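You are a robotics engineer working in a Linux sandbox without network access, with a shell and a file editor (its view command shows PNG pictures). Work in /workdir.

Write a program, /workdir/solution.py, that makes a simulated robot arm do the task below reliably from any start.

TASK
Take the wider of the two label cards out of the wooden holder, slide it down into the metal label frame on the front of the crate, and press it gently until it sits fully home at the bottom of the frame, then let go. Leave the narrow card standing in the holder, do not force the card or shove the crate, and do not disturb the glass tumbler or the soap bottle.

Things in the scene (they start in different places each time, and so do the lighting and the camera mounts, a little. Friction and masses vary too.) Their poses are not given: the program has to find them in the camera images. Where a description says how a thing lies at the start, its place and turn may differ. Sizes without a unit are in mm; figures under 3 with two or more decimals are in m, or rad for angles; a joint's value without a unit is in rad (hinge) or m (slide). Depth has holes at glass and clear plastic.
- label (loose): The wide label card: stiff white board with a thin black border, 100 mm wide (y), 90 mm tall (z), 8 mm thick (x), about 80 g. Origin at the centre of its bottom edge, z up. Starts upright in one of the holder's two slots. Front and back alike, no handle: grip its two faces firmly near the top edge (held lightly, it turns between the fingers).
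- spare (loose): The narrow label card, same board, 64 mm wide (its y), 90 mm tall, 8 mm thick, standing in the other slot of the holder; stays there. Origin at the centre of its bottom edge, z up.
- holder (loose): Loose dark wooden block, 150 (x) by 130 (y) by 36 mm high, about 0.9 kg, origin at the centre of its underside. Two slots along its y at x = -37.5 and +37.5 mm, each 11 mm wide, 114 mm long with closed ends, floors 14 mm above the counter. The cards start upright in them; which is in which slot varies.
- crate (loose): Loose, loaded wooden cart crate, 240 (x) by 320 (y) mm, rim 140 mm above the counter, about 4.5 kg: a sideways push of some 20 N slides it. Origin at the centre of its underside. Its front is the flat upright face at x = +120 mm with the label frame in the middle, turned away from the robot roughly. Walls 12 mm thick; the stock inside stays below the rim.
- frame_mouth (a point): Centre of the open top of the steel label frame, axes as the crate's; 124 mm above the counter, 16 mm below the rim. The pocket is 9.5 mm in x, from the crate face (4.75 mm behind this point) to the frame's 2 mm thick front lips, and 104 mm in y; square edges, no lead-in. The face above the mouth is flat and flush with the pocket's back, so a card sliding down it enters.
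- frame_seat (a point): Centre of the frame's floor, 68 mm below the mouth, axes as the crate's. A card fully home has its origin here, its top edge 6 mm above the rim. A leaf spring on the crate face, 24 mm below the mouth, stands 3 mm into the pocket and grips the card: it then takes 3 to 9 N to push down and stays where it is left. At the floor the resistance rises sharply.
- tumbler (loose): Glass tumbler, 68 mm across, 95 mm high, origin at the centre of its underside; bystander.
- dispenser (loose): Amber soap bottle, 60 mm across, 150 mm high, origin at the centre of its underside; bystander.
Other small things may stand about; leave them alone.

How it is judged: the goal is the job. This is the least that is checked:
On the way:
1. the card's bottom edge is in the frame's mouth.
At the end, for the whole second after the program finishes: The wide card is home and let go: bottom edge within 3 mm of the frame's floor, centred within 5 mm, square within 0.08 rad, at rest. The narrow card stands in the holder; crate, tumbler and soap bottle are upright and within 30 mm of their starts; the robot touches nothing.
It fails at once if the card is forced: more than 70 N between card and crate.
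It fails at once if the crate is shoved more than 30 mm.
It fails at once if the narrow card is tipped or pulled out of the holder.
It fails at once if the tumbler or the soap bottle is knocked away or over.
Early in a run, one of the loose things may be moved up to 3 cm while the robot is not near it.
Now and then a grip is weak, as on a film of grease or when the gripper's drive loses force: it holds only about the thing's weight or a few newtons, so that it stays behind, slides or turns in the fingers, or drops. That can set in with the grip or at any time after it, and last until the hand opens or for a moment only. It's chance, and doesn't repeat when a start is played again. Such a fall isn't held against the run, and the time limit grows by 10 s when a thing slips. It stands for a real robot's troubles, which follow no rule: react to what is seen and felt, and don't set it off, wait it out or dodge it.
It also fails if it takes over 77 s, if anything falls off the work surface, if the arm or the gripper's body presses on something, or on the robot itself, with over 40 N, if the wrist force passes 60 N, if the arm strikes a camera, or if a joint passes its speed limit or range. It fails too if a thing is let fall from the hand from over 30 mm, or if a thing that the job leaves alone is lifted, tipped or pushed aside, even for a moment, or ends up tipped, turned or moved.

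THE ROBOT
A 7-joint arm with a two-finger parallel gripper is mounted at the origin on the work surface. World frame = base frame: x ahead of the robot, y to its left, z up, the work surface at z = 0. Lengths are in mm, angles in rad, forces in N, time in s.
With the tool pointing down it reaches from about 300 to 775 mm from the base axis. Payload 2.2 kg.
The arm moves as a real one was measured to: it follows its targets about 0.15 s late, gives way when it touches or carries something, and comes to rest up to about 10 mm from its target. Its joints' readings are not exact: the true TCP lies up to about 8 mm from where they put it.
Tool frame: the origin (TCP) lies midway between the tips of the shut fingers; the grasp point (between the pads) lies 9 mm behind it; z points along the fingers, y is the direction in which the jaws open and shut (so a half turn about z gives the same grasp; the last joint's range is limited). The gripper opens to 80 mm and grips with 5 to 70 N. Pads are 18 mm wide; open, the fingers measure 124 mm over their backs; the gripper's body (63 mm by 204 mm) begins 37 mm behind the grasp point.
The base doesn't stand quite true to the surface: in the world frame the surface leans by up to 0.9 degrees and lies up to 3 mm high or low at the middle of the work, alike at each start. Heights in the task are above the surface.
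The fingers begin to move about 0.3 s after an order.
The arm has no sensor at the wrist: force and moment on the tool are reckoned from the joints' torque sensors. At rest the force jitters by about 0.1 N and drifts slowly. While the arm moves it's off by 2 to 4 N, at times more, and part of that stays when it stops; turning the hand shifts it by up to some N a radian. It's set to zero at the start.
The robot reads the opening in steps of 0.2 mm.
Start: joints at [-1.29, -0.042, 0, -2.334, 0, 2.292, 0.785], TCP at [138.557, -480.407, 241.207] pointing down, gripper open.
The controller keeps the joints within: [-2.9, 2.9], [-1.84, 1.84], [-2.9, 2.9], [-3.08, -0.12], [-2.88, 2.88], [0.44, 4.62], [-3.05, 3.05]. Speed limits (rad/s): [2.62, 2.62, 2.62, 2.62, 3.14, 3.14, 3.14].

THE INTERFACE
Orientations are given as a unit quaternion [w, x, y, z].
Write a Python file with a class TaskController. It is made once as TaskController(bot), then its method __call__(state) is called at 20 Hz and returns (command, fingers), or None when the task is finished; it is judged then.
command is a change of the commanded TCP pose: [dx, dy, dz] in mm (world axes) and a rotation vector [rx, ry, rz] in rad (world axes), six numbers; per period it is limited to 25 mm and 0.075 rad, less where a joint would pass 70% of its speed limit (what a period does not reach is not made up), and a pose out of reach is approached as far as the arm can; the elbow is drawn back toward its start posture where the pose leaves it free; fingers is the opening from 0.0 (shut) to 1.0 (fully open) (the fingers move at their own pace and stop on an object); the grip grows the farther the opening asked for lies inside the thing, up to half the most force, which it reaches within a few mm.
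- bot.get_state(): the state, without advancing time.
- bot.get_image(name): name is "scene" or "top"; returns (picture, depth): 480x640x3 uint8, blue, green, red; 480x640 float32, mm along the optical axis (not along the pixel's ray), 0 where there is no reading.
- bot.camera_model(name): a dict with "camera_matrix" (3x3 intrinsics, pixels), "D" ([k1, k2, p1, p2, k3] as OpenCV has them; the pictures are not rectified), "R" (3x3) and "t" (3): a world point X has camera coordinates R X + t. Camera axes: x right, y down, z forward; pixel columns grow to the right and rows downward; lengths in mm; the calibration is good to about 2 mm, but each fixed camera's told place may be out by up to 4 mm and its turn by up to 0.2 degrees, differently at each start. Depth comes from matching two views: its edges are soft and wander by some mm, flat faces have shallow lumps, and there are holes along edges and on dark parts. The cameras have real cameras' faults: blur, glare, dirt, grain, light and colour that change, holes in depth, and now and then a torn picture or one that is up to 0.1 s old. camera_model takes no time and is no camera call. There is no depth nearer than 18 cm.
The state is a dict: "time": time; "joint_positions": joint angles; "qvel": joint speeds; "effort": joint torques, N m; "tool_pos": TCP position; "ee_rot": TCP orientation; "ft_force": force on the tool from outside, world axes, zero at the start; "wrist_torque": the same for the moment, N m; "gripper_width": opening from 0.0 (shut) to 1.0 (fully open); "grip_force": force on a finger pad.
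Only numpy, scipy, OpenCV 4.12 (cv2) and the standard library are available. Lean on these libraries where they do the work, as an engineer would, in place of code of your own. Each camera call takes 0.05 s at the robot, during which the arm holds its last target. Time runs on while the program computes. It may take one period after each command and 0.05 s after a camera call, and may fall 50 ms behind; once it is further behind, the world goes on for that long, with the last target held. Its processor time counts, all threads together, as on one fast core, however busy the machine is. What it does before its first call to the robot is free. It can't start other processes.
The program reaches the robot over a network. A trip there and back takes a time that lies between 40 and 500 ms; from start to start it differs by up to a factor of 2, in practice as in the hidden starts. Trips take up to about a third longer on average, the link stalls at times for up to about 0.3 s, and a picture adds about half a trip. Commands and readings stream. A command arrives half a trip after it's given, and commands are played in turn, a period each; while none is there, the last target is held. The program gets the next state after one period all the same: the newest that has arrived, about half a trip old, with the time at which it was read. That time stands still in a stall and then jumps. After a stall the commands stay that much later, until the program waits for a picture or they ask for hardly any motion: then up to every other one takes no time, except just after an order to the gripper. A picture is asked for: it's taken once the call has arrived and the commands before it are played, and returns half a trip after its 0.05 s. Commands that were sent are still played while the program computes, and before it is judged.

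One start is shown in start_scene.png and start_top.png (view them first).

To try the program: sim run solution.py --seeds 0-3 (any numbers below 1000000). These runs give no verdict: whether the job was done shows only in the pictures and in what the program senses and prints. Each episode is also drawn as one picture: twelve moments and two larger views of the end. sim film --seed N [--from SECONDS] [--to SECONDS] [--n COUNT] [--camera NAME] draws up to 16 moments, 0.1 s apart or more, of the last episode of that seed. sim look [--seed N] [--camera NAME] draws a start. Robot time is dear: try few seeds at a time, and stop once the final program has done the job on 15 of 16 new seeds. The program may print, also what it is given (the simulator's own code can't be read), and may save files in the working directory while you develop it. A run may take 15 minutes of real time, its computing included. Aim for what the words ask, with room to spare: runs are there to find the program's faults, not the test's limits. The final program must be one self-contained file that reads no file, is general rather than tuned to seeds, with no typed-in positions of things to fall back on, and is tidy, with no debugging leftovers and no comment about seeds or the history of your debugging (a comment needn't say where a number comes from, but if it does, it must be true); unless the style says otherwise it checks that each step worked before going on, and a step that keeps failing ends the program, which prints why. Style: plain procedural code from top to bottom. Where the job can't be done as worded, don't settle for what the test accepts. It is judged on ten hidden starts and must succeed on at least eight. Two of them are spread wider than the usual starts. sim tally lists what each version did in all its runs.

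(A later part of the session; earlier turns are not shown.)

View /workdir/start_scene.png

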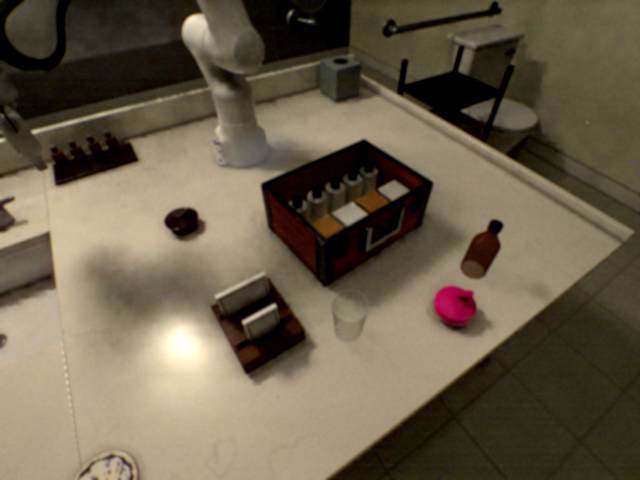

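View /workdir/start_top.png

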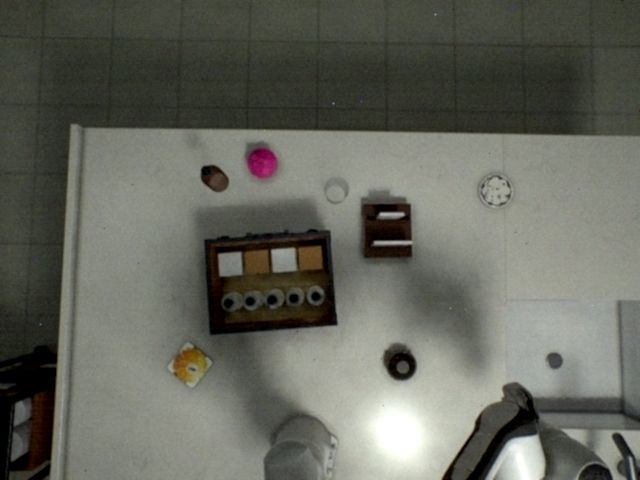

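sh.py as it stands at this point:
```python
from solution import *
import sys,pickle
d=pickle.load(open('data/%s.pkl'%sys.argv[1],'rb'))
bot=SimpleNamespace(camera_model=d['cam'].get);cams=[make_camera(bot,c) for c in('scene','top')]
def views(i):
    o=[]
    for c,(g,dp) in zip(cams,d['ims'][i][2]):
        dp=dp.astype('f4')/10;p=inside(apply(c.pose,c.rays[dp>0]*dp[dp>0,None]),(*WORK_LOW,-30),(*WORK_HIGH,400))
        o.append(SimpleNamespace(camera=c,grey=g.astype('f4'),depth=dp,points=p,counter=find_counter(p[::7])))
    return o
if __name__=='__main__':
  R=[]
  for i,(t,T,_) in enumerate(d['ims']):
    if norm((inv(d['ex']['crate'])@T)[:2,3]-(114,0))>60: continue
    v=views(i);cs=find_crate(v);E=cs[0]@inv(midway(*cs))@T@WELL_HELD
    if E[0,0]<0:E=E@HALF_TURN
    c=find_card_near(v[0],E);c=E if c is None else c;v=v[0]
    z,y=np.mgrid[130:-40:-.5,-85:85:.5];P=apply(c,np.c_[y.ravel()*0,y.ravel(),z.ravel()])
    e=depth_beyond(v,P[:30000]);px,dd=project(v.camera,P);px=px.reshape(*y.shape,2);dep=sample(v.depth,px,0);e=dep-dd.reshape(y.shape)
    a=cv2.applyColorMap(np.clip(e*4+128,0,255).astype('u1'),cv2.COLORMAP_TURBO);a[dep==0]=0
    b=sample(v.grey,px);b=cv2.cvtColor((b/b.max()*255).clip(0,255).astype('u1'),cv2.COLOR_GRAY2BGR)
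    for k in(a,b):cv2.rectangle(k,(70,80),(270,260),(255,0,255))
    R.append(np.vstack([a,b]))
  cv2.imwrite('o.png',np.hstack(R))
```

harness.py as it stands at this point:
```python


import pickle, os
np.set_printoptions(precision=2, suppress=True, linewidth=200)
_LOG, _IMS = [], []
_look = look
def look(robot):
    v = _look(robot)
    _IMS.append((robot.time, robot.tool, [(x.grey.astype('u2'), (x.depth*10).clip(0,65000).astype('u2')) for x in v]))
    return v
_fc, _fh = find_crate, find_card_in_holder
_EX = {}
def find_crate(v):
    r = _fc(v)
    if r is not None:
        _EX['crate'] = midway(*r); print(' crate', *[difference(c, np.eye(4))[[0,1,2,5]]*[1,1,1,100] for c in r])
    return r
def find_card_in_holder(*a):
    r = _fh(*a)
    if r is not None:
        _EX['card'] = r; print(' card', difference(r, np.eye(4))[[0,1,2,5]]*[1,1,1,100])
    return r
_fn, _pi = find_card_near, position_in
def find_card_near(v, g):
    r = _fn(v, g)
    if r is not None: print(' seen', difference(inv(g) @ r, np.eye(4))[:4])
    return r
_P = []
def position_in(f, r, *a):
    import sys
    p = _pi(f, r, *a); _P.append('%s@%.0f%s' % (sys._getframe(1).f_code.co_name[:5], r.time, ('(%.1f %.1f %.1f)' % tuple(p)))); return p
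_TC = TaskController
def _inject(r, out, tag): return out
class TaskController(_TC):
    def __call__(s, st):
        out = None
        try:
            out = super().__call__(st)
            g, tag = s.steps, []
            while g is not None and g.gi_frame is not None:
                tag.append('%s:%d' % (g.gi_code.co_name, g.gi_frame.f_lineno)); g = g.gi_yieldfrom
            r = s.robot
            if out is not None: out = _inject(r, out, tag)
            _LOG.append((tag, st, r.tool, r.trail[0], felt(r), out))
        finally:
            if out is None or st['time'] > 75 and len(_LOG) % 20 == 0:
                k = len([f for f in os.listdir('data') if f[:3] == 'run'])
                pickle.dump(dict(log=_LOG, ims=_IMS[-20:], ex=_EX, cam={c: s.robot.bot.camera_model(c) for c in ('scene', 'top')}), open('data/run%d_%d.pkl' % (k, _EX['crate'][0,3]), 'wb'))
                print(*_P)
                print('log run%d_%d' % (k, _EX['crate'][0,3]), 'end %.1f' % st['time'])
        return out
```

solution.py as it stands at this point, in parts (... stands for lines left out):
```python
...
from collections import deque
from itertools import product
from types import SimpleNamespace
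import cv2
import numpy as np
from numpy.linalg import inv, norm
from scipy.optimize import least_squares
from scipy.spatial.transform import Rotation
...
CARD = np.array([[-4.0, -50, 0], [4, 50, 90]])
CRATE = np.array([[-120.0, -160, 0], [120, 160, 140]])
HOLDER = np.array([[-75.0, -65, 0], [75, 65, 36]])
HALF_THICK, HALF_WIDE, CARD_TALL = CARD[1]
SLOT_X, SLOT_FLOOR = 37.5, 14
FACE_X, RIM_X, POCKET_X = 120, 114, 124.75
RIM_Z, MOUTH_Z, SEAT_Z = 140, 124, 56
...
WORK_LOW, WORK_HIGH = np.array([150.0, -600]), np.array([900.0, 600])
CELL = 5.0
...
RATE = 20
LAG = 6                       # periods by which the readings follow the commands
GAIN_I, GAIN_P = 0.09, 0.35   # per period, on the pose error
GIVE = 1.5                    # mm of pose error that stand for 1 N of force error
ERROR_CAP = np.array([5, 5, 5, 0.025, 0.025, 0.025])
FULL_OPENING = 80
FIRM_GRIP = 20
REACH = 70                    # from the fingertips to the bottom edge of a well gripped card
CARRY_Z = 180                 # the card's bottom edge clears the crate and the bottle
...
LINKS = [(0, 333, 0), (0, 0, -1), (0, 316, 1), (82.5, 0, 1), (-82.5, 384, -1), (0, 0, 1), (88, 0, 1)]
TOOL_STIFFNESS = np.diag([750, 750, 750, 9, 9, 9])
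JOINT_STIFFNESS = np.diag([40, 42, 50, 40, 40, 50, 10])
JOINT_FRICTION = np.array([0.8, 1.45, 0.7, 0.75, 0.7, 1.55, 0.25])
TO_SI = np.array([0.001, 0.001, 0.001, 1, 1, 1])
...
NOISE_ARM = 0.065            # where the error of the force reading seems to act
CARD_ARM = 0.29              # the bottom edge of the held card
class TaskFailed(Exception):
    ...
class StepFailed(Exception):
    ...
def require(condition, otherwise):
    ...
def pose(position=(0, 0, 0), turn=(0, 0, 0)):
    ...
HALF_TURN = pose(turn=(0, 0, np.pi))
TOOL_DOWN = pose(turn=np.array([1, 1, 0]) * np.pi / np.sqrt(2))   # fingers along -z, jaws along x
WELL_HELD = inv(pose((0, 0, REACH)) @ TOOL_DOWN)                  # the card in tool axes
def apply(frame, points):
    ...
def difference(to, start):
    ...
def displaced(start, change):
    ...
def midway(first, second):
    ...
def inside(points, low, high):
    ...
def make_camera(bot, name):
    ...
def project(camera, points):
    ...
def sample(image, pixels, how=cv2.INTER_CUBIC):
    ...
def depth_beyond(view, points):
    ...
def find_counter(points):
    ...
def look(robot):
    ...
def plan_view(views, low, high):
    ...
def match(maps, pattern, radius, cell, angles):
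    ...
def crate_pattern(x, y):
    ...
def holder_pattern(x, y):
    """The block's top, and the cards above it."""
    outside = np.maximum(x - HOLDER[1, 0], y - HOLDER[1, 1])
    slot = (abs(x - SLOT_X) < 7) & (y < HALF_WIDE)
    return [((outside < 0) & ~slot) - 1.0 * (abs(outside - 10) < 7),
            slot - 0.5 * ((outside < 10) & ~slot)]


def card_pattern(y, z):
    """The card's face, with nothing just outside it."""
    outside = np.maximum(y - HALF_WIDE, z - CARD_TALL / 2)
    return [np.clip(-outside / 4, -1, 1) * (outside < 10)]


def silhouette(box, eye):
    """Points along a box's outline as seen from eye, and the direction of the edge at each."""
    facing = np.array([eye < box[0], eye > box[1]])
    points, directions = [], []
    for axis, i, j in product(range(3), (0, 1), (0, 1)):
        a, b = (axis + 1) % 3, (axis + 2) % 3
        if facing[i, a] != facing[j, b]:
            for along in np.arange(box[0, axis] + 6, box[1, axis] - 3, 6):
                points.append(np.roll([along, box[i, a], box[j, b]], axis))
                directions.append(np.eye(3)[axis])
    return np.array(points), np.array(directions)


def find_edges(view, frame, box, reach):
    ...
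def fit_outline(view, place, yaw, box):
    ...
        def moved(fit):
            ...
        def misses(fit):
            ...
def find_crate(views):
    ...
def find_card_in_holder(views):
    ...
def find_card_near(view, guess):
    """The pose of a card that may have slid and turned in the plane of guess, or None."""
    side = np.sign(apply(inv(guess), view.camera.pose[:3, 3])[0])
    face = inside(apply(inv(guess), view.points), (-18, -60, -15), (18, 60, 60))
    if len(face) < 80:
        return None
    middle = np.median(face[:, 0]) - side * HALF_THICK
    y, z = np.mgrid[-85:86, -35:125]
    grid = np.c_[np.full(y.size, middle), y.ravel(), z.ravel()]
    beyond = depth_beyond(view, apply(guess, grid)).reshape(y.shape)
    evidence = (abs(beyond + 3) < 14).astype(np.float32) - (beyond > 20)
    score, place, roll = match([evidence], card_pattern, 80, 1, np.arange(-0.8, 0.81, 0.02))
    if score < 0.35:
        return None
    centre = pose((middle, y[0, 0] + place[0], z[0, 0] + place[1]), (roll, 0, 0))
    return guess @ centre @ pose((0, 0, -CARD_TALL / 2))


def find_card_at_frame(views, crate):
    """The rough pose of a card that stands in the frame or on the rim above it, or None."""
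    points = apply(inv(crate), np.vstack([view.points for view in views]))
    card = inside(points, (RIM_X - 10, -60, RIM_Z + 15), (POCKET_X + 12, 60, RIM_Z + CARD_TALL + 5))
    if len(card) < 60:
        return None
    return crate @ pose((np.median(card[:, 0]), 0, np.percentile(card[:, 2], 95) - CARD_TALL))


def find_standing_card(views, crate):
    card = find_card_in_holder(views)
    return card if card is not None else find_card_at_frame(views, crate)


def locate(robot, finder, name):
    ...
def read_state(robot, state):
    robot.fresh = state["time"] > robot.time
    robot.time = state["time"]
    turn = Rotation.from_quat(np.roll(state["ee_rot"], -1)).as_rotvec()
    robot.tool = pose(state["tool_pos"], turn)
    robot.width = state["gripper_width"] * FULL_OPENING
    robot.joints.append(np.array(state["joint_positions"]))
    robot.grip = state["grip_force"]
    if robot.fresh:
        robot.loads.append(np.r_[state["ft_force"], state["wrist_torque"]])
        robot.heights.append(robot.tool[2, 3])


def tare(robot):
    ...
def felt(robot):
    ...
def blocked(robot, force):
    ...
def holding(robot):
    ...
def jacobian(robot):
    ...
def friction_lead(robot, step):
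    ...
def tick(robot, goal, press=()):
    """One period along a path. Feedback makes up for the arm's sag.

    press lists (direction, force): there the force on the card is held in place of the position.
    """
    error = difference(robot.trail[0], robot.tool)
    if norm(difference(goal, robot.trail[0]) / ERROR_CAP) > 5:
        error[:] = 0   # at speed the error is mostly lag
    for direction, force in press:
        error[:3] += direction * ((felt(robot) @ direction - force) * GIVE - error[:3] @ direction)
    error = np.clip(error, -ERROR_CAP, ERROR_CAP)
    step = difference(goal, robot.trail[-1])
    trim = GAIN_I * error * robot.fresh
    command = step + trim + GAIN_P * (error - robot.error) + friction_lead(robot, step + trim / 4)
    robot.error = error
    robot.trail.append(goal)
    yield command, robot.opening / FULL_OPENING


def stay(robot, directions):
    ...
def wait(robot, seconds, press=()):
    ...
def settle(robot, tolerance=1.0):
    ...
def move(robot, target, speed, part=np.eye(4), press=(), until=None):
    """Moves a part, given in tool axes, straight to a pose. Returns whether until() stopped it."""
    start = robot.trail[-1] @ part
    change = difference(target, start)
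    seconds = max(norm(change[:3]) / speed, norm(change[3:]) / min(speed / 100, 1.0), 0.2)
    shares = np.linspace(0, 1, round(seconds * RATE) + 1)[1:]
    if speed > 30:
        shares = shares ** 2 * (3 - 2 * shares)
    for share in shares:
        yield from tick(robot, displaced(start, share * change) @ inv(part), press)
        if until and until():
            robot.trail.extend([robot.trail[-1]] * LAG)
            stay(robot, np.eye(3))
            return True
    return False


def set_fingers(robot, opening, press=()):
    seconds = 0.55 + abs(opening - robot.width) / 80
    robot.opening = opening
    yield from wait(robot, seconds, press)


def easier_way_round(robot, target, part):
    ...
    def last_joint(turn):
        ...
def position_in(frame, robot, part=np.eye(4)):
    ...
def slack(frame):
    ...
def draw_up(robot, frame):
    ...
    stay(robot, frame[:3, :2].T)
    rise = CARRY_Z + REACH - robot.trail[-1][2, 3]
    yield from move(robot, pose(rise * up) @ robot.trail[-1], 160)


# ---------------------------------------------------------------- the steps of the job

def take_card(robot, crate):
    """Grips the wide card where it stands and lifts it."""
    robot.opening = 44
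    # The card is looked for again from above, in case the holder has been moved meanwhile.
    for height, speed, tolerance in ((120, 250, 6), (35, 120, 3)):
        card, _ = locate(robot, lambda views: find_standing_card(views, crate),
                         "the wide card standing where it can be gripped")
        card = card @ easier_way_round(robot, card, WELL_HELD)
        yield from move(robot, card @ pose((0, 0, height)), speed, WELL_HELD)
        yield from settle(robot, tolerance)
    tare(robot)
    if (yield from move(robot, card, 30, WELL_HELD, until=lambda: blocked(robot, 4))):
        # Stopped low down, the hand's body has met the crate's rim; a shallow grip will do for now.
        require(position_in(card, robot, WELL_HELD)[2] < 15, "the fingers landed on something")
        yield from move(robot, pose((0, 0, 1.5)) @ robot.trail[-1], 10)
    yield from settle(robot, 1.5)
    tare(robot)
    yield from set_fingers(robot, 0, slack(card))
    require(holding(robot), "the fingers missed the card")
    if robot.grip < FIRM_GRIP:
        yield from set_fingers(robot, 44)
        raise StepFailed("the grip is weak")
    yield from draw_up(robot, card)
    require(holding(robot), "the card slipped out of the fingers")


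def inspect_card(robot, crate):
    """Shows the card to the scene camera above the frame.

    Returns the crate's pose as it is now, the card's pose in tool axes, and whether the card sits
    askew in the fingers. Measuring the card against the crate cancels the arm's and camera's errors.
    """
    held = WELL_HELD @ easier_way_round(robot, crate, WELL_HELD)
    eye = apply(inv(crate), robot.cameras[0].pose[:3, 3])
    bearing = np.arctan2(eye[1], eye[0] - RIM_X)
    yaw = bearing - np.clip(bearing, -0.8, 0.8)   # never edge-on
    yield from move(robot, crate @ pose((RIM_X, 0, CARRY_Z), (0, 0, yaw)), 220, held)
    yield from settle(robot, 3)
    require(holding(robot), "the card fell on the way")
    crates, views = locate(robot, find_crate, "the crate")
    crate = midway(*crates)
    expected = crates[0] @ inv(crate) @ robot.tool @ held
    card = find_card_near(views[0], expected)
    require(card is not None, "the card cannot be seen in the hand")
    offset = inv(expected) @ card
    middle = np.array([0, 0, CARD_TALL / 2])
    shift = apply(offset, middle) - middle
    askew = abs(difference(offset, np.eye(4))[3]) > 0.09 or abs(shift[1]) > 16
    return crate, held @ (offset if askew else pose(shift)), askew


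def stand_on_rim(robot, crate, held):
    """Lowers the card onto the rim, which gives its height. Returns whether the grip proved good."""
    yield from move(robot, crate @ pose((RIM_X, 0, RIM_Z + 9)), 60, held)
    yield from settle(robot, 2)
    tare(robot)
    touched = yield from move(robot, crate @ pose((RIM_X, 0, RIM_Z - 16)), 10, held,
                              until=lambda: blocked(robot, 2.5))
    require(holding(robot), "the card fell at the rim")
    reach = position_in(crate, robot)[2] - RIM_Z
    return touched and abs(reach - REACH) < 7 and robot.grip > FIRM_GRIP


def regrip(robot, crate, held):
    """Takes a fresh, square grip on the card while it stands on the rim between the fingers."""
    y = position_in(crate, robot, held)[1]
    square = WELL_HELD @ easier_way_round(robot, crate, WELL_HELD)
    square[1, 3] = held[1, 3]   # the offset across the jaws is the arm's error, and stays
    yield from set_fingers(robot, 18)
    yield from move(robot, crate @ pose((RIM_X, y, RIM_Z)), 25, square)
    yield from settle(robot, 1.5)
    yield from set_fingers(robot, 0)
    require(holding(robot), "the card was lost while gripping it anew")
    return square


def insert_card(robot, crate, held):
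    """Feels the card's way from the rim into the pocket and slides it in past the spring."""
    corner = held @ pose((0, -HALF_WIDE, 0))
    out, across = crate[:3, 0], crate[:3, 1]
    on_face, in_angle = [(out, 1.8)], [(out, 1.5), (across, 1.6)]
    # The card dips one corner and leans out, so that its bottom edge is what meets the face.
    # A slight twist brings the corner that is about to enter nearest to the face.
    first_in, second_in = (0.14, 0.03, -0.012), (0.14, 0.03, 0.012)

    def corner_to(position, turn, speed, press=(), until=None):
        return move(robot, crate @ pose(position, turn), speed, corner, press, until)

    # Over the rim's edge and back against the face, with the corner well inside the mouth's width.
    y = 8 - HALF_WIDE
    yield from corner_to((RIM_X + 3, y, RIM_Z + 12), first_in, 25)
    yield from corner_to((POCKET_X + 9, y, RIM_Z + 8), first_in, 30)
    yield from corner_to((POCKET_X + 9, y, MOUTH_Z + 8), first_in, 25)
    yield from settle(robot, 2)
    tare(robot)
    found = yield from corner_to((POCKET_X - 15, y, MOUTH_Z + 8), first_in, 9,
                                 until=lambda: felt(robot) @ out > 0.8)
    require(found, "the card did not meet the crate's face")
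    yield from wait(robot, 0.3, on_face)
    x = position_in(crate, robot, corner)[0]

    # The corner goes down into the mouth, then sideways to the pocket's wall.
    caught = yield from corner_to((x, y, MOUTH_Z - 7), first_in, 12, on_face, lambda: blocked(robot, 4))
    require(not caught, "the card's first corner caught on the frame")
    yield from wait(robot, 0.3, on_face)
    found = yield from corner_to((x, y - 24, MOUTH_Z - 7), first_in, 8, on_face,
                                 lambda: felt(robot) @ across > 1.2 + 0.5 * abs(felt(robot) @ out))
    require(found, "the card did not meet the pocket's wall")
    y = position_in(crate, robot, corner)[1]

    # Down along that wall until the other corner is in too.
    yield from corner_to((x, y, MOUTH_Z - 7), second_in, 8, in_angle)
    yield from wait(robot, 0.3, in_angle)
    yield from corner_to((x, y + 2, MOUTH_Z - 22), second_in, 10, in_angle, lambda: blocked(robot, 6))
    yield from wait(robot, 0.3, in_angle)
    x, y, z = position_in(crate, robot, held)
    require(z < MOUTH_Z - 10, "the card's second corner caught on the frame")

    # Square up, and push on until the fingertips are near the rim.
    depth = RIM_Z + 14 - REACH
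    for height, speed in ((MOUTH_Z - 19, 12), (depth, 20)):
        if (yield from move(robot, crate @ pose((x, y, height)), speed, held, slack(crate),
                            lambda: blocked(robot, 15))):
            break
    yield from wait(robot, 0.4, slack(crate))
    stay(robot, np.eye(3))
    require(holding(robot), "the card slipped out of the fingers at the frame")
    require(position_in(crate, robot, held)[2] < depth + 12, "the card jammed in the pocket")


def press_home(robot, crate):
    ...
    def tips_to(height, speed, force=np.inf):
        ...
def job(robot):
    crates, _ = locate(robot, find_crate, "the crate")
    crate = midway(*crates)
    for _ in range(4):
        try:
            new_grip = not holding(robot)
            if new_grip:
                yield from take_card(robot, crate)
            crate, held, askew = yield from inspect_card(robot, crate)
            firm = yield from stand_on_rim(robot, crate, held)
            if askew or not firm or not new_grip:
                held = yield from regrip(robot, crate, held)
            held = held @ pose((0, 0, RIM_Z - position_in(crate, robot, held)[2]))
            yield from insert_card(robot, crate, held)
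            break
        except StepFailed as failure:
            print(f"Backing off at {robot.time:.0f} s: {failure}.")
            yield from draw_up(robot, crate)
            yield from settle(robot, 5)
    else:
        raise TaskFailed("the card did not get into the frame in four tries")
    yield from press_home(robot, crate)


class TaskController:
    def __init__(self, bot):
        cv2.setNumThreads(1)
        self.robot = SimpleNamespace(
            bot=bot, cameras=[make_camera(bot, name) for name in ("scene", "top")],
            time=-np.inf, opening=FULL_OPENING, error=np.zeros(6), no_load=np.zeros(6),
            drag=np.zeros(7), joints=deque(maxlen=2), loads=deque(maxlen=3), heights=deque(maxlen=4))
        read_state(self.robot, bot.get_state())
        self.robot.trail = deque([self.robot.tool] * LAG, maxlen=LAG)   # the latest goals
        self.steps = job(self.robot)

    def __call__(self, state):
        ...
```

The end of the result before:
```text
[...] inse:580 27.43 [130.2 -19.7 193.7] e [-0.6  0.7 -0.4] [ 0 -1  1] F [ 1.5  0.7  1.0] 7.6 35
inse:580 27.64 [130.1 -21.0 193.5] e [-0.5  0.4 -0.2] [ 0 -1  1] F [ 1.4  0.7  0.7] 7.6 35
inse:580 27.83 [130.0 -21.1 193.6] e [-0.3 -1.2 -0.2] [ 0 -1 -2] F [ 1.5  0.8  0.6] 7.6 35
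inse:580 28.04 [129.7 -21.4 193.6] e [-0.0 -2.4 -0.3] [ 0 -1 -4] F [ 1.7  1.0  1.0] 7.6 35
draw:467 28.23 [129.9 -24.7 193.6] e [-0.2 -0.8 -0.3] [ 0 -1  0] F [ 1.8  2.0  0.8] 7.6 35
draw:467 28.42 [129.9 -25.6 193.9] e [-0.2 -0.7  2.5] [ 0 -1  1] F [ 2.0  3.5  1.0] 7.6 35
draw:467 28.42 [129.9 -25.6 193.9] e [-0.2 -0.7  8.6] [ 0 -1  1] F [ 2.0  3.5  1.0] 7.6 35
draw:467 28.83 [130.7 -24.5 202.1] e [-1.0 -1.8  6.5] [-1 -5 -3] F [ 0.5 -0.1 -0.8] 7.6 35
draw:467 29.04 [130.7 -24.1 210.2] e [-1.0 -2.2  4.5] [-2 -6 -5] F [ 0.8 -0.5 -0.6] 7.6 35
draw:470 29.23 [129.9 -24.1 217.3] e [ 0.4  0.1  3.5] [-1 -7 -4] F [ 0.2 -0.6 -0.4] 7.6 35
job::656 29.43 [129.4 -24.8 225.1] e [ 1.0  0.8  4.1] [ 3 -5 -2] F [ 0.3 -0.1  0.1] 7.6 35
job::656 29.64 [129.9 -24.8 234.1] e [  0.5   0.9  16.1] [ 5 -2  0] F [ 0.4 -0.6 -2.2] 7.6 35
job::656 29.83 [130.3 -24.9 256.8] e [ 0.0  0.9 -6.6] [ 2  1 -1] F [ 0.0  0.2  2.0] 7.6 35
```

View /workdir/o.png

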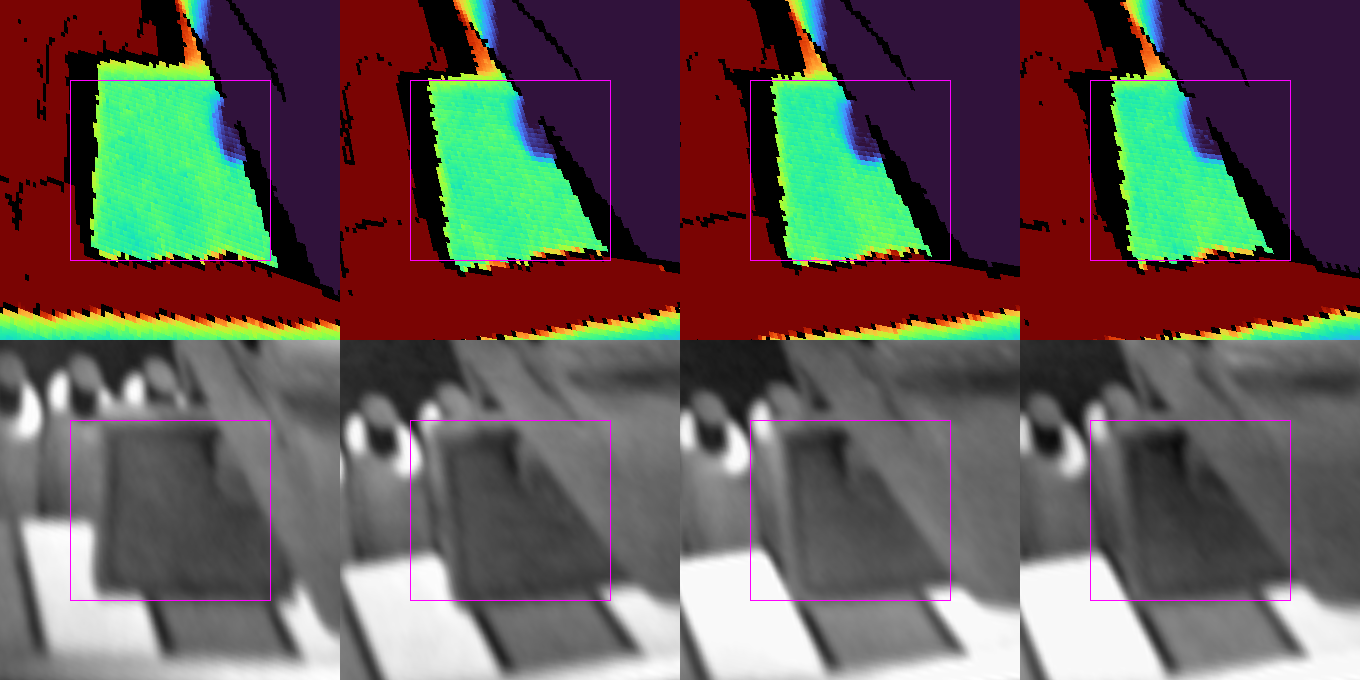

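```bash
cd /workdir; cat > ed.py <<'E'
s=open('solution.py').read()
def rep(a,b):
    global s
    assert s.count(a)==1,(s.count(a),a)
    s=s.replace(a,b);open('solution.py','w').write(s)
def span(a,b,new): rep(s[s.index(a):s.index(b,s.index(a))],new)
E
python3 - <<'E'
from ed import *
span("def card_pattern","def silhouette",'''def card_pattern(y, z):
    """The card's face."""
    return [np.clip(0.5 - np.maximum(y - HALF_WIDE, z - CARD_TALL / 2) / 4, 0, 1)]


''')
span("    side = np.sign(apply(inv(guess)","    score, place, roll",'''    side = np.sign(apply(inv(guess), view.camera.pose[:3, 3])[0])
    points = apply(inv(guess), view.points)
    face = inside(points, (-20, -60, -15), (20, 60, 60))
    if len(face) < 80:
        return None
    middle = np.median(face[:, 0]) - side * HALF_THICK
    # Each mm of the plane speaks for the card, or against it, or is hidden by the hand.
    y, z = np.mgrid[-85:86, -25:125]
    board = inside(points, (middle - 7, y.min(), z.min()), (middle + 7, y.max(), z.max()))
    seen = np.zeros(y.shape, np.float32)
    seen[tuple(np.rint(board[:, 1:] - (y.min(), z.min())).astype(int).T)] = 1
    seen = cv2.morphologyEx(seen, cv2.MORPH_CLOSE, np.ones((9, 9)))
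    grid = np.c_[np.full(y.size, middle), y.ravel(), z.ravel()]
    hidden = depth_beyond(view, apply(guess, grid)).reshape(y.shape) < -22
    hidden = cv2.dilate(hidden.astype(np.float32), np.ones((15, 15)))
    evidence = np.where(seen > 0, seen, hidden - 1)
''')
rep("if score < 0.35:","if score < 0.25:")
rep("def find_card_at_frame(views, crate):","def find_card_at_frame(views):")
rep('''    points = apply(inv(crate), np.vstack(''','''    crates = find_crate(views)
    if crates is None:
        return None
    crate = midway(*crates)
    points = apply(inv(crate), np.vstack(''')
rep("def find_standing_card(views, crate)","def find_standing_card(views)")
rep("else find_card_at_frame(views, crate)","else find_card_at_frame(views)")
rep('''lambda views: find_standing_card(views, crate),
                         "the wide card standing where it can be gripped")''','''find_standing_card, "the wide card standing upright")''')
rep("def take_card(robot, crate)","def take_card(robot)")
rep("from take_card(robot, crate)","from take_card(robot)")
rep('''    yield from set_fingers(robot, 0, slack(card))
''','''    # The last mm close slowly, so that the hand centres on the card instead of dragging the holder.
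    yield from set_fingers(robot, 11)
    for opening in np.linspace(10.5, 7, 12):
        robot.opening = opening
        yield from wait(robot, 0.1, slack(card))
    yield from set_fingers(robot, 0, slack(card))
''')
rep("seconds = 0.55 + abs(opening - robot.width) / 80","seconds = 0.55 + abs(opening - robot.width) / 100")
span('''    Returns the crate's pose as it is now''','''    """
    held = WELL''','''    Returns the crate's pose in terms of the arm's readings, the card's pose in tool axes, and
    whether the card sits askew in the fingers.
''')
rep("bearing - np.clip(bearing, -0.8, 0.8)   # never edge-on","bearing + 0.9   # face-on the hand would hide the card, edge-on there is nothing to see")
span('''    askew = abs(''','''def stand_on_rim''','''    roll = difference(offset, np.eye(4))[3]
    # A small shift is put down to the arm's and the cameras' errors, the rest to the grip.
    error = np.clip(shift, (-20, -10, -6), (20, 10, 6))
    askew = abs(roll) > 0.09 or abs(shift[1]) > 18
    held = held @ pose(middle + shift - error, (roll * askew, 0, 0)) @ pose(-middle)
    return pose(-expected[:3, :3] @ error) @ crate, held, askew


''')
rep("    square[1, 3] = held[1, 3]   # the offset across the jaws is the arm's error, and stays\n","")
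rep("y - 24, MOUTH","y - 32, MOUTH")
rep("y = 8 - HALF_WIDE","y = 9 - HALF_WIDE")
rep('''    robot.fresh = state["time"] > robot.time
''','''    robot.stale = 0 if state["time"] > robot.time else robot.stale + 1
''')
rep("    if robot.fresh:\n","    if not robot.stale:\n")
rep("error * robot.fresh","error * (not robot.stale)")
rep('''        if until and until():
''','''        while until and robot.stale > 1:   # no groping on while the link is stalled
            yield from tick(robot, robot.trail[-1], press)
        if until and until():
''')
rep("time=-np.inf,","time=-np.inf, stale=0,")
h=open('harness.py').read()
h=h.replace("            if out is not None: out = _inject","""            if out is None:
                v=look(r); _holder(v)
            if out is not None: out = _inject""").replace("    return v\n","""    if len(_IMS)==1: _V0.append(v)
    return v
_V0=[]
def _holder(v):
    H=[]
    for w in (_V0[0],v):
        _, place, yaw = match([plan_view(w, 26, 46), plan_view(w, 65, 112)], holder_pattern, 125, CELL, np.arange(0, np.pi, 0.07))
        H.append((midway(*[fit_outline(x, place, yaw, HOLDER) for x in w]), _fc(w)[0]))
    print('moved holder, crate:', *[difference(a,b)[[0,1,5]] for a,b in zip(H[1],H[0])])
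""",1).replace("; print(' crate', *[difference(c, np.eye(4))[[0,1,2,5]]*[1,1,1,100] for c in r])","; print(' crate', difference(r[0], np.eye(4))[[0,1,5]]*[1,1,100], difference(r[1], r[0])[[0,1,5]]*[1,1,100], end='')").replace("[[0,1,2,5]]*[1,1,1,100])","[[0,1,5]]*[1,1,100], end='')")
open('harness.py','w').write(h)
E
for r in run2_556 run1_469 run0_445; do python3 sh.py $r; cp o.png o_$r.png; done; python3 -c "
import cv2,numpy as np
cv2.imwrite('o.png',np.hstack([cv2.imread('o_%s.png'%r) for r in 'run2_556 run1_469 run0_445'.split()]))"
```

View /workdir/o.png

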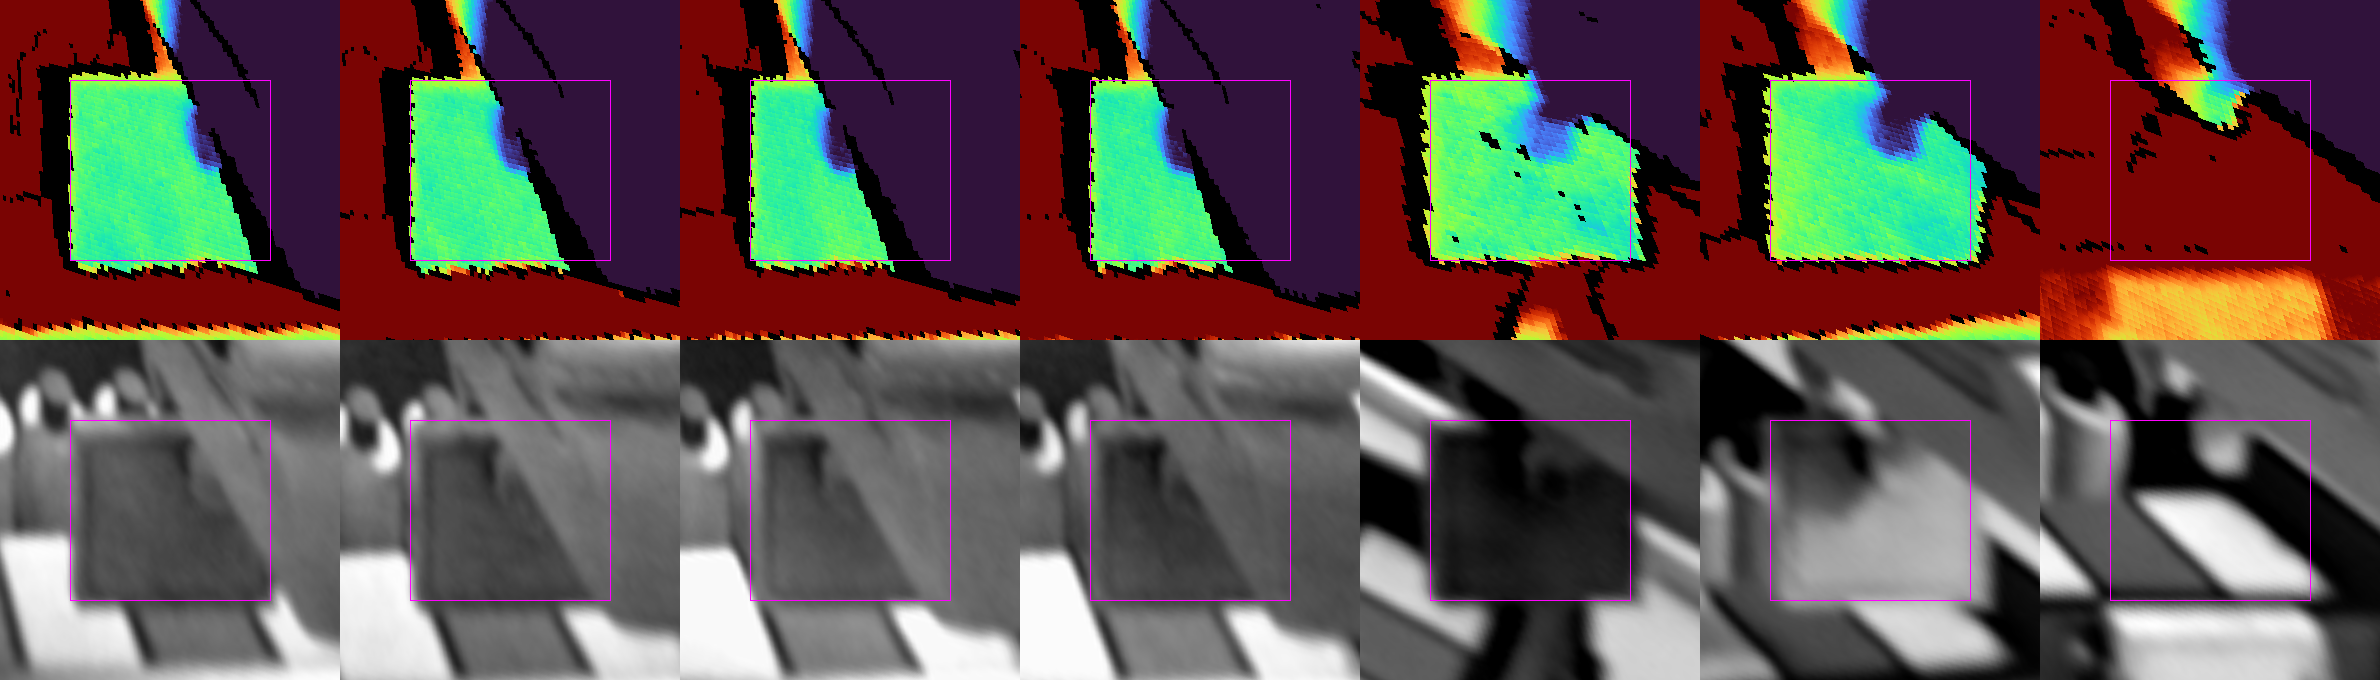

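```bash
cd /workdir; cat solution.py harness.py > dev.py; sim run dev.py --seeds 0,2,4,7
```

```text
seed 0: ran (42.7 s, 2.08 s of it while the program computed)
  peaks (forces smoothed over 0.04 s; joint_speed as a share of its limit): {'wrist_N': 17.42, 'joint_speed': 0.26}
  printed:
     crate [553.74  56.5  -28.27] [ 5.45  2.78 -0.05] card [ 618.89 -253.26  271.73] card [ 621.25 -249.58  271.21] crate [553.77  56.19 -28.29] [5.63 3.2  0.  ] seen [-1.52 -5.    1.    0.  ]
    The card is home: its top edge is 5.8 mm above the rim.
    moved holder, crate: [ 0.21 -0.06 -0.  ] [-0.17 -0.03  0.  ]
    stand@19(113.7 -0.5 210.8) job@19(113.6 -0.5 140.8) inser@22(126.1 -39.2 132.2) inser@26(126.8 -51.5 116.9) inser@28(126.4 -0.1 110.1) inser@31(129.4 0.5 83.0) press@31(129.5 0.8 153.8) press@33(129.4 1.2 142.6) press@39(129.7 -0.5 148.4)
    log run3_556 end 39.6
seed 2: ran (45.75 s, 2.38 s of it while the program computed)
  peaks (forces smoothed over 0.04 s; joint_speed as a share of its limit): {'wrist_N': 18.59, 'joint_speed': 0.35}
  printed:
     crate [506.5  129.4  -24.73] [ 3.92  1.41 -0.25] card [ 480.85 -176.95   86.03] card [ 480.7  -177.29   87.36] crate [506.58 129.57 -24.84] [ 3.9   1.17 -0.22] seen [-2.59 11.9   0.01  0.02]
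    The card is home: its top edge is 5.8 mm above the rim.
    moved holder, crate: [0.55 0.56 0.  ] [0.01 0.27 0.  ]
    stand@21(113.1 -0.9 210.9) job@21(113.2 0.1 140.9) inser@26(118.3 -42.1 132.0) inser@29(119.4 -51.7 117.8) inser@31(119.1 0.7 108.9) inser@34(122.0 2.5 80.2) press@34(122.2 1.9 151.1) press@36(120.9 1.9 143.3) press@41(122.5 2.4 149.2)
    log run5_508 end 42.5
seed 4: ran (45.15 s, 2.23 s of it while the program computed)
  peaks (forces smoothed over 0.04 s; joint_speed as a share of its limit): {'wrist_N': 14.82, 'joint_speed': 0.29}
  printed:
     crate [579.54 139.25 -40.53] [-0.7   0.94 -0.62] card [ 425.67 -353.42   56.5 ] card [ 425.07 -352.3    55.78] crate [579.41 139.26 -40.34] [-0.16  0.61 -0.61] seen [-7.67 11.   -1.    0.  ]
    The card is home: its top edge is 6.6 mm above the rim.
    moved holder, crate: [ 0.41  1.11 -0.  ] [-0.    0.03  0.  ]
    stand@20(113.9 -0.8 211.0) job@20(113.9 0.1 140.9) inser@24(119.4 -41.1 132.3) inser@28(120.1 -54.5 117.1) inser@30(120.2 -2.0 108.6) inser@33(122.1 -1.4 84.0) press@33(122.1 -2.1 154.9) press@35(121.8 -1.6 142.6) press@41(122.0 -1.8 149.2)
    log run4_579 end 42.0
seed 7: ran (44.64 s, 2.2 s of it while the program computed)
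  peaks (forces smoothed over 0.04 s; joint_speed as a share of its limit): {'wrist_N': 28.65, 'joint_speed': 0.27}
  printed:
     crate [528.32  84.91 -52.12] [-0.84 -2.63  0.13] card [ 486.99 -249.03  181.48] card [ 518.08 -319.19  182.16] crate [528.36  84.77 -51.99] [-0.86 -2.38 -0.07] seen [-5.89  9.7   2.08  0.06]
    Gave up: the press ended 10.9 mm from where the card's top should be.
    moved holder, crate: [ 0.   -0.03  0.  ] [-0.09 -0.04  0.  ]
    stand@20(113.5 -0.4 212.5) job@20(113.6 -0.5 142.5) inser@24(120.1 -40.7 132.0) inser@28(120.3 -55.6 117.2) inser@31(120.0 -3.7 108.9) inser@33(123.7 -0.3 83.2) press@33(123.7 0.2 155.8) press@35(123.5 0.4 145.4) press@40(124.4 1.0 163.3) press@40(124.4 1.2 162.8) press@41(124.4 1.3 162.3)
    log run6_527 end 41.8
seed 0 drawn, picture: /workdir/pics/film_17_0.png
seed 2 drawn, picture: /workdir/pics/film_17_2.png
seed 4 drawn, picture: /workdir/pics/film_17_4.png
seed 7 drawn, picture: /workdir/pics/film_17_7.png
4 run
```

View /workdir/pics/film_17_7.png

```bash
cd /workdir; cat > allv.py <<'E'
from solution import *
import pickle,glob
def mk(c,g,dp):
    p=inside(apply(c.pose,c.rays[dp>0]*dp[dp>0,None]),(*WORK_LOW,-30),(*WORK_HIGH,400))
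    return SimpleNamespace(camera=c,grey=g.astype('f4'),depth=dp,points=p,counter=find_counter(p[::7]))
def allviews(pat='*'):
    for f in sorted(glob.glob('data/cap%s.pkl'%pat)+glob.glob('data/run%s.pkl'%pat)):
        d=pickle.load(open(f,'rb'));cams=[make_camera(SimpleNamespace(camera_model=d['cam'].get),c) for c in('scene','top')]
        if 'im' in d:
            it={c:iter([i[1:] for i in d['im'] if i[0]==c]) for c in('scene','top')}
            yield f,0,None,look(SimpleNamespace(cameras=cams,bot=SimpleNamespace(get_image=lambda c:next(it[c]))))
        else:
            for t,T,im in d['ims']: yield f,t,T,[mk(c,g,dp.astype('f4')/10) for c,(g,dp) in zip(cams,im)]
E
cat > t4.py <<'E'
from allv import *
np.set_printoptions(precision=0,suppress=True,linewidth=200)
last=None
for f,t,T,views in allviews():
    if (f,t)==last: continue
    last=f,t
    maps = [plan_view(views, 26, 46), plan_view(views, 65, 112)]
    score, place, yaw = match(maps, holder_pattern, 125, CELL, np.arange(0, np.pi, 0.07))
    H=[fit_outline(v, place, yaw, HOLDER) for v in views];o=[]
    for x in(-SLOT_X,SLOT_X):
        cs=[inside(apply(inv(h),v.points),(x - 14, -62, 55), (x + 14, 62, 112))[:,1] for h,v in zip(H,views)];a=np.concatenate(cs)
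        o+=['|']+[(len(c),np.percentile(c,(1,99)).round().tolist()) if len(c) else 0 for c in cs]+['w%.0f'%(a.std()*12**.5) if len(a) else '']
    print(f[5:],'%.0f %.2f'%(t,score),*o)
E
python3 t4.py
```

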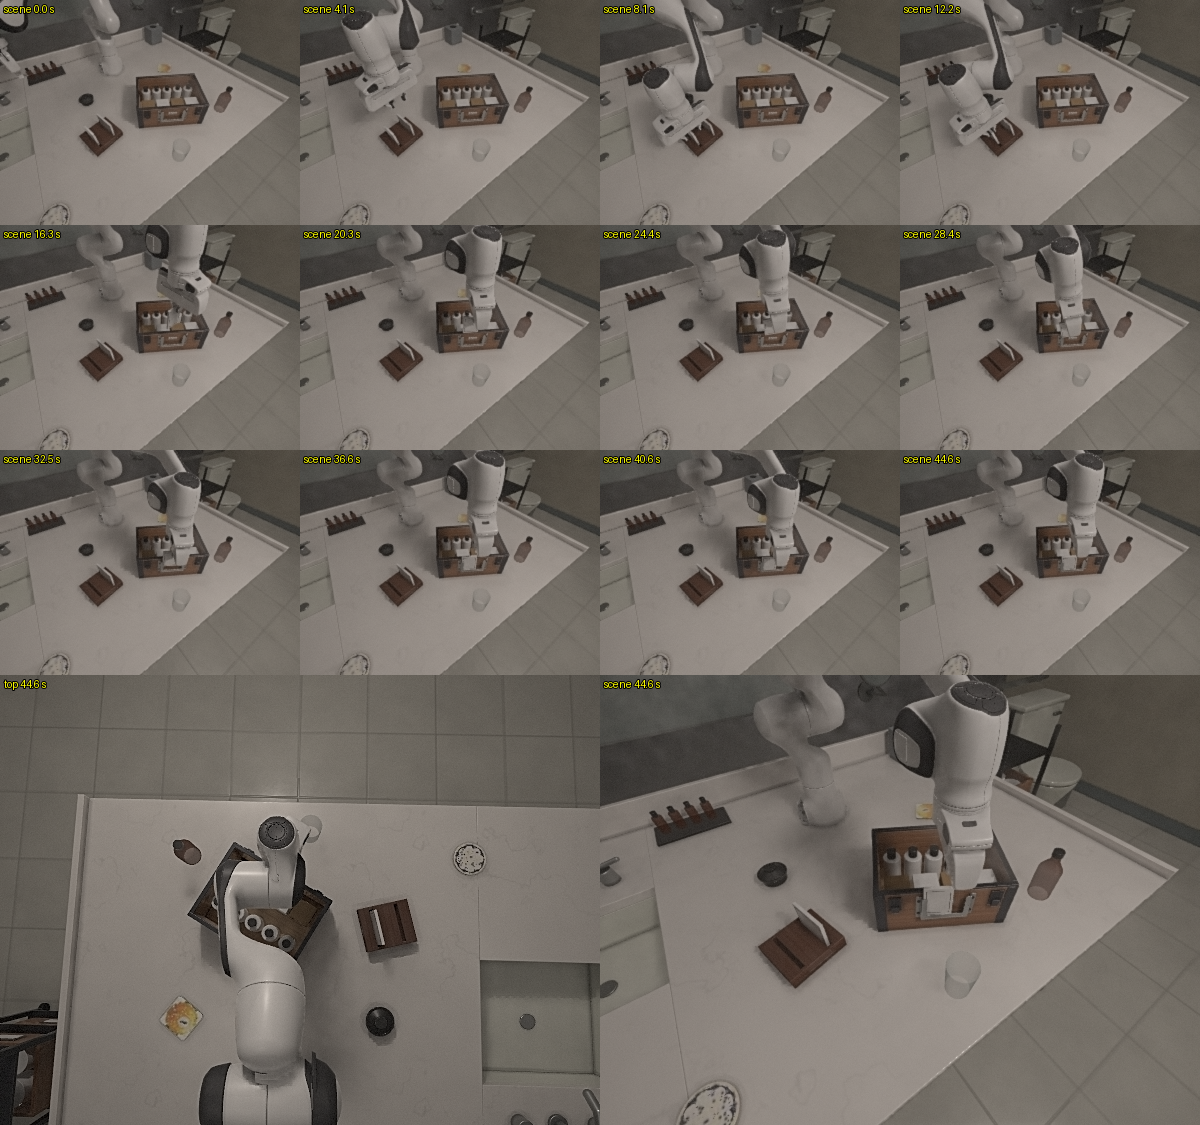

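```text
cap0.pkl 0 0.68 | (927, [-46.0, 52.0]) (290, [-45.0, 58.0]) w101 | (565, [-34.0, 29.0]) (141, [-34.0, 30.0]) w65
cap1.pkl 0 0.81 | (784, [-33.0, 31.0]) (145, [-45.0, 27.0]) w65 | (1023, [-45.0, 53.0]) (194, [-56.0, 51.0]) w102
cap2.pkl 0 0.79 | (385, [-30.0, 36.0]) (158, [-32.0, 33.0]) w67 | (521, [-47.0, 54.0]) (188, [-51.0, 51.0]) w102
cap3.pkl 0 0.79 | (1086, [-49.0, 48.0]) (164, [-58.0, 48.0]) w100 | (712, [-27.0, 36.0]) (99, [-34.0, 31.0]) w64
cap4.pkl 0 0.75 | (1021, [-47.0, 51.0]) (230, [-57.0, 49.0]) w101 | (642, [-27.0, 41.0]) (147, [-37.0, 34.0]) w67
cap5.pkl 0 0.75 | (969, [-52.0, 49.0]) (265, [-55.0, 46.0]) w102 | (565, [-36.0, 33.0]) (166, [-42.0, 27.0]) w68
cap6.pkl 0 0.74 | (477, [-54.0, 46.0]) (292, [-55.0, 43.0]) w104 | (357, [-28.0, 39.0]) (168, [-32.0, 34.0]) w69
cap7.pkl 0 0.75 | (261, [-32.0, 36.0]) (184, [-34.0, 31.0]) w68 | (473, [-50.0, 47.0]) (255, [-53.0, 50.0]) w105
run0_445.pkl 0 0.79 | (1096, [-49.0, 49.0]) (194, [-57.0, 49.0]) w101 | (713, [-27.0, 37.0]) (92, [-39.0, 31.0]) w65
run0_445.pkl 4 0.58 | (1093, [-49.0, 49.0]) 0 w100 | (718, [-27.0, 37.0]) (90, [-33.0, 32.0]) w65
run0_445.pkl 16 0.61 | 0 0  | (712, [-28.0, 37.0]) (100, [-38.0, 31.0]) w64
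run0_445.pkl 43 0.62 | 0 0  | (713, [-28.0, 36.0]) (93, [-33.0, 32.0]) w63
run1_469.pkl 0 0.82 | (741, [-33.0, 34.0]) (138, [-41.0, 27.0]) w66 | (1036, [-45.0, 54.0]) (183, [-52.0, 50.0]) w101
run1_469.pkl 4 0.70 | (795, [-33.0, 35.0]) (1, [61.0, 61.0]) w66 | (1028, [-45.0, 53.0]) 0 w101
run1_469.pkl 12 0.64 | (822, [-33.0, 32.0]) (5, [43.0, 49.0]) w65 | (1017, [-44.0, 55.0]) 0 w101
run1_469.pkl 14 0.69 | (773, [-33.0, 34.0]) (2, [56.0, 58.0]) w67 | (999, [-44.0, 53.0]) 0 w100
run1_469.pkl 24 0.62 | (742, [-32.0, 34.0]) (129, [-51.0, 27.0]) w65 | 0 0 
run2_556.pkl 0 0.68 | (924, [-46.0, 53.0]) (279, [-45.0, 55.0]) w101 | (570, [-34.0, 29.0]) (136, [-34.0, 34.0]) w65
run2_556.pkl 5 0.53 | (716, [-47.0, 46.0]) 0 w82 | (542, [-34.0, 27.0]) 0 w61
run2_556.pkl 13 0.59 | 0 0  | (563, [-34.0, 29.0]) (125, [-34.0, 29.0]) w64
run2_556.pkl 32 0.59 | 0 0  | (556, [-33.0, 29.0]) (125, [-34.0, 27.0]) w63
run2_556.pkl 50 0.58 | 0 0  | (564, [-34.0, 29.0]) (138, [-34.0, 32.0]) w65
run2_556.pkl 68 0.59 | 0 0  | (569, [-34.0, 29.0]) (125, [-34.0, 32.0]) w64
run3_556.pkl 0 0.69 | (922, [-46.0, 53.0]) (290, [-45.0, 57.0]) w101 | (567, [-34.0, 29.0]) (142, [-34.0, 29.0]) w64
run3_556.pkl 4 0.55 | (714, [-47.0, 45.0]) 0 w82 | (540, [-35.0, 26.0]) 0 w61
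run3_556.pkl 15 0.60 | 0 0  | (566, [-34.0, 30.0]) (124, [-35.0, 30.0]) w65
run3_556.pkl 40 0.58 | 0 0  | (562, [-34.0, 29.0]) (125, [-34.0, 35.0]) w64
run4_579.pkl 0 0.74 | (1025, [-47.0, 51.0]) (231, [-54.0, 49.0]) w100 | (640, [-26.0, 38.0]) (146, [-37.0, 34.0]) w67
run4_579.pkl 4 0.58 | (1013, [-47.0, 52.0]) 0 w100 | (639, [-26.0, 41.0]) (116, [-44.0, 39.0]) w67
run4_579.pkl 16 0.60 | 0 0  | (647, [-28.0, 39.0]) (144, [-39.0, 34.0]) w68
run4_579.pkl 42 0.61 | 0 0  | (646, [-28.0, 38.0]) (147, [-36.0, 33.0]) w67
run5_508.pkl 0 0.80 | (386, [-30.0, 40.0]) (173, [-33.0, 32.0]) w68 | (504, [-48.0, 51.0]) (199, [-51.0, 51.0]) w101
run5_508.pkl 4 0.63 | (382, [-30.0, 38.0]) 0 w68 | (513, [-48.0, 54.0]) (2, [12.0, 15.0]) w103
run5_508.pkl 17 0.60 | (383, [-29.0, 40.0]) (134, [-28.0, 34.0]) w69 | 0 0 
run5_508.pkl 43 0.60 | (385, [-30.0, 41.0]) (156, [-33.0, 33.0]) w69 | 0 0 
run6_527.pkl 0 0.70 | (275, [-32.0, 38.0]) (201, [-34.0, 33.0]) w70 | (495, [-51.0, 51.0]) (256, [-52.0, 47.0]) w105
run6_527.pkl 4 0.71 | (276, [-31.0, 33.0]) (4, [-62.0, -60.0]) w72 | (466, [-50.0, 49.0]) (70, [-53.0, -25.0]) w107
run6_527.pkl 16 0.61 | 0 0  | (480, [-50.0, 49.0]) (268, [-55.0, 50.0]) w107
run6_527.pkl 42 0.60 | 0 0  | (495, [-50.0, 50.0]) (241, [-52.0, 48.0]) w104
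```

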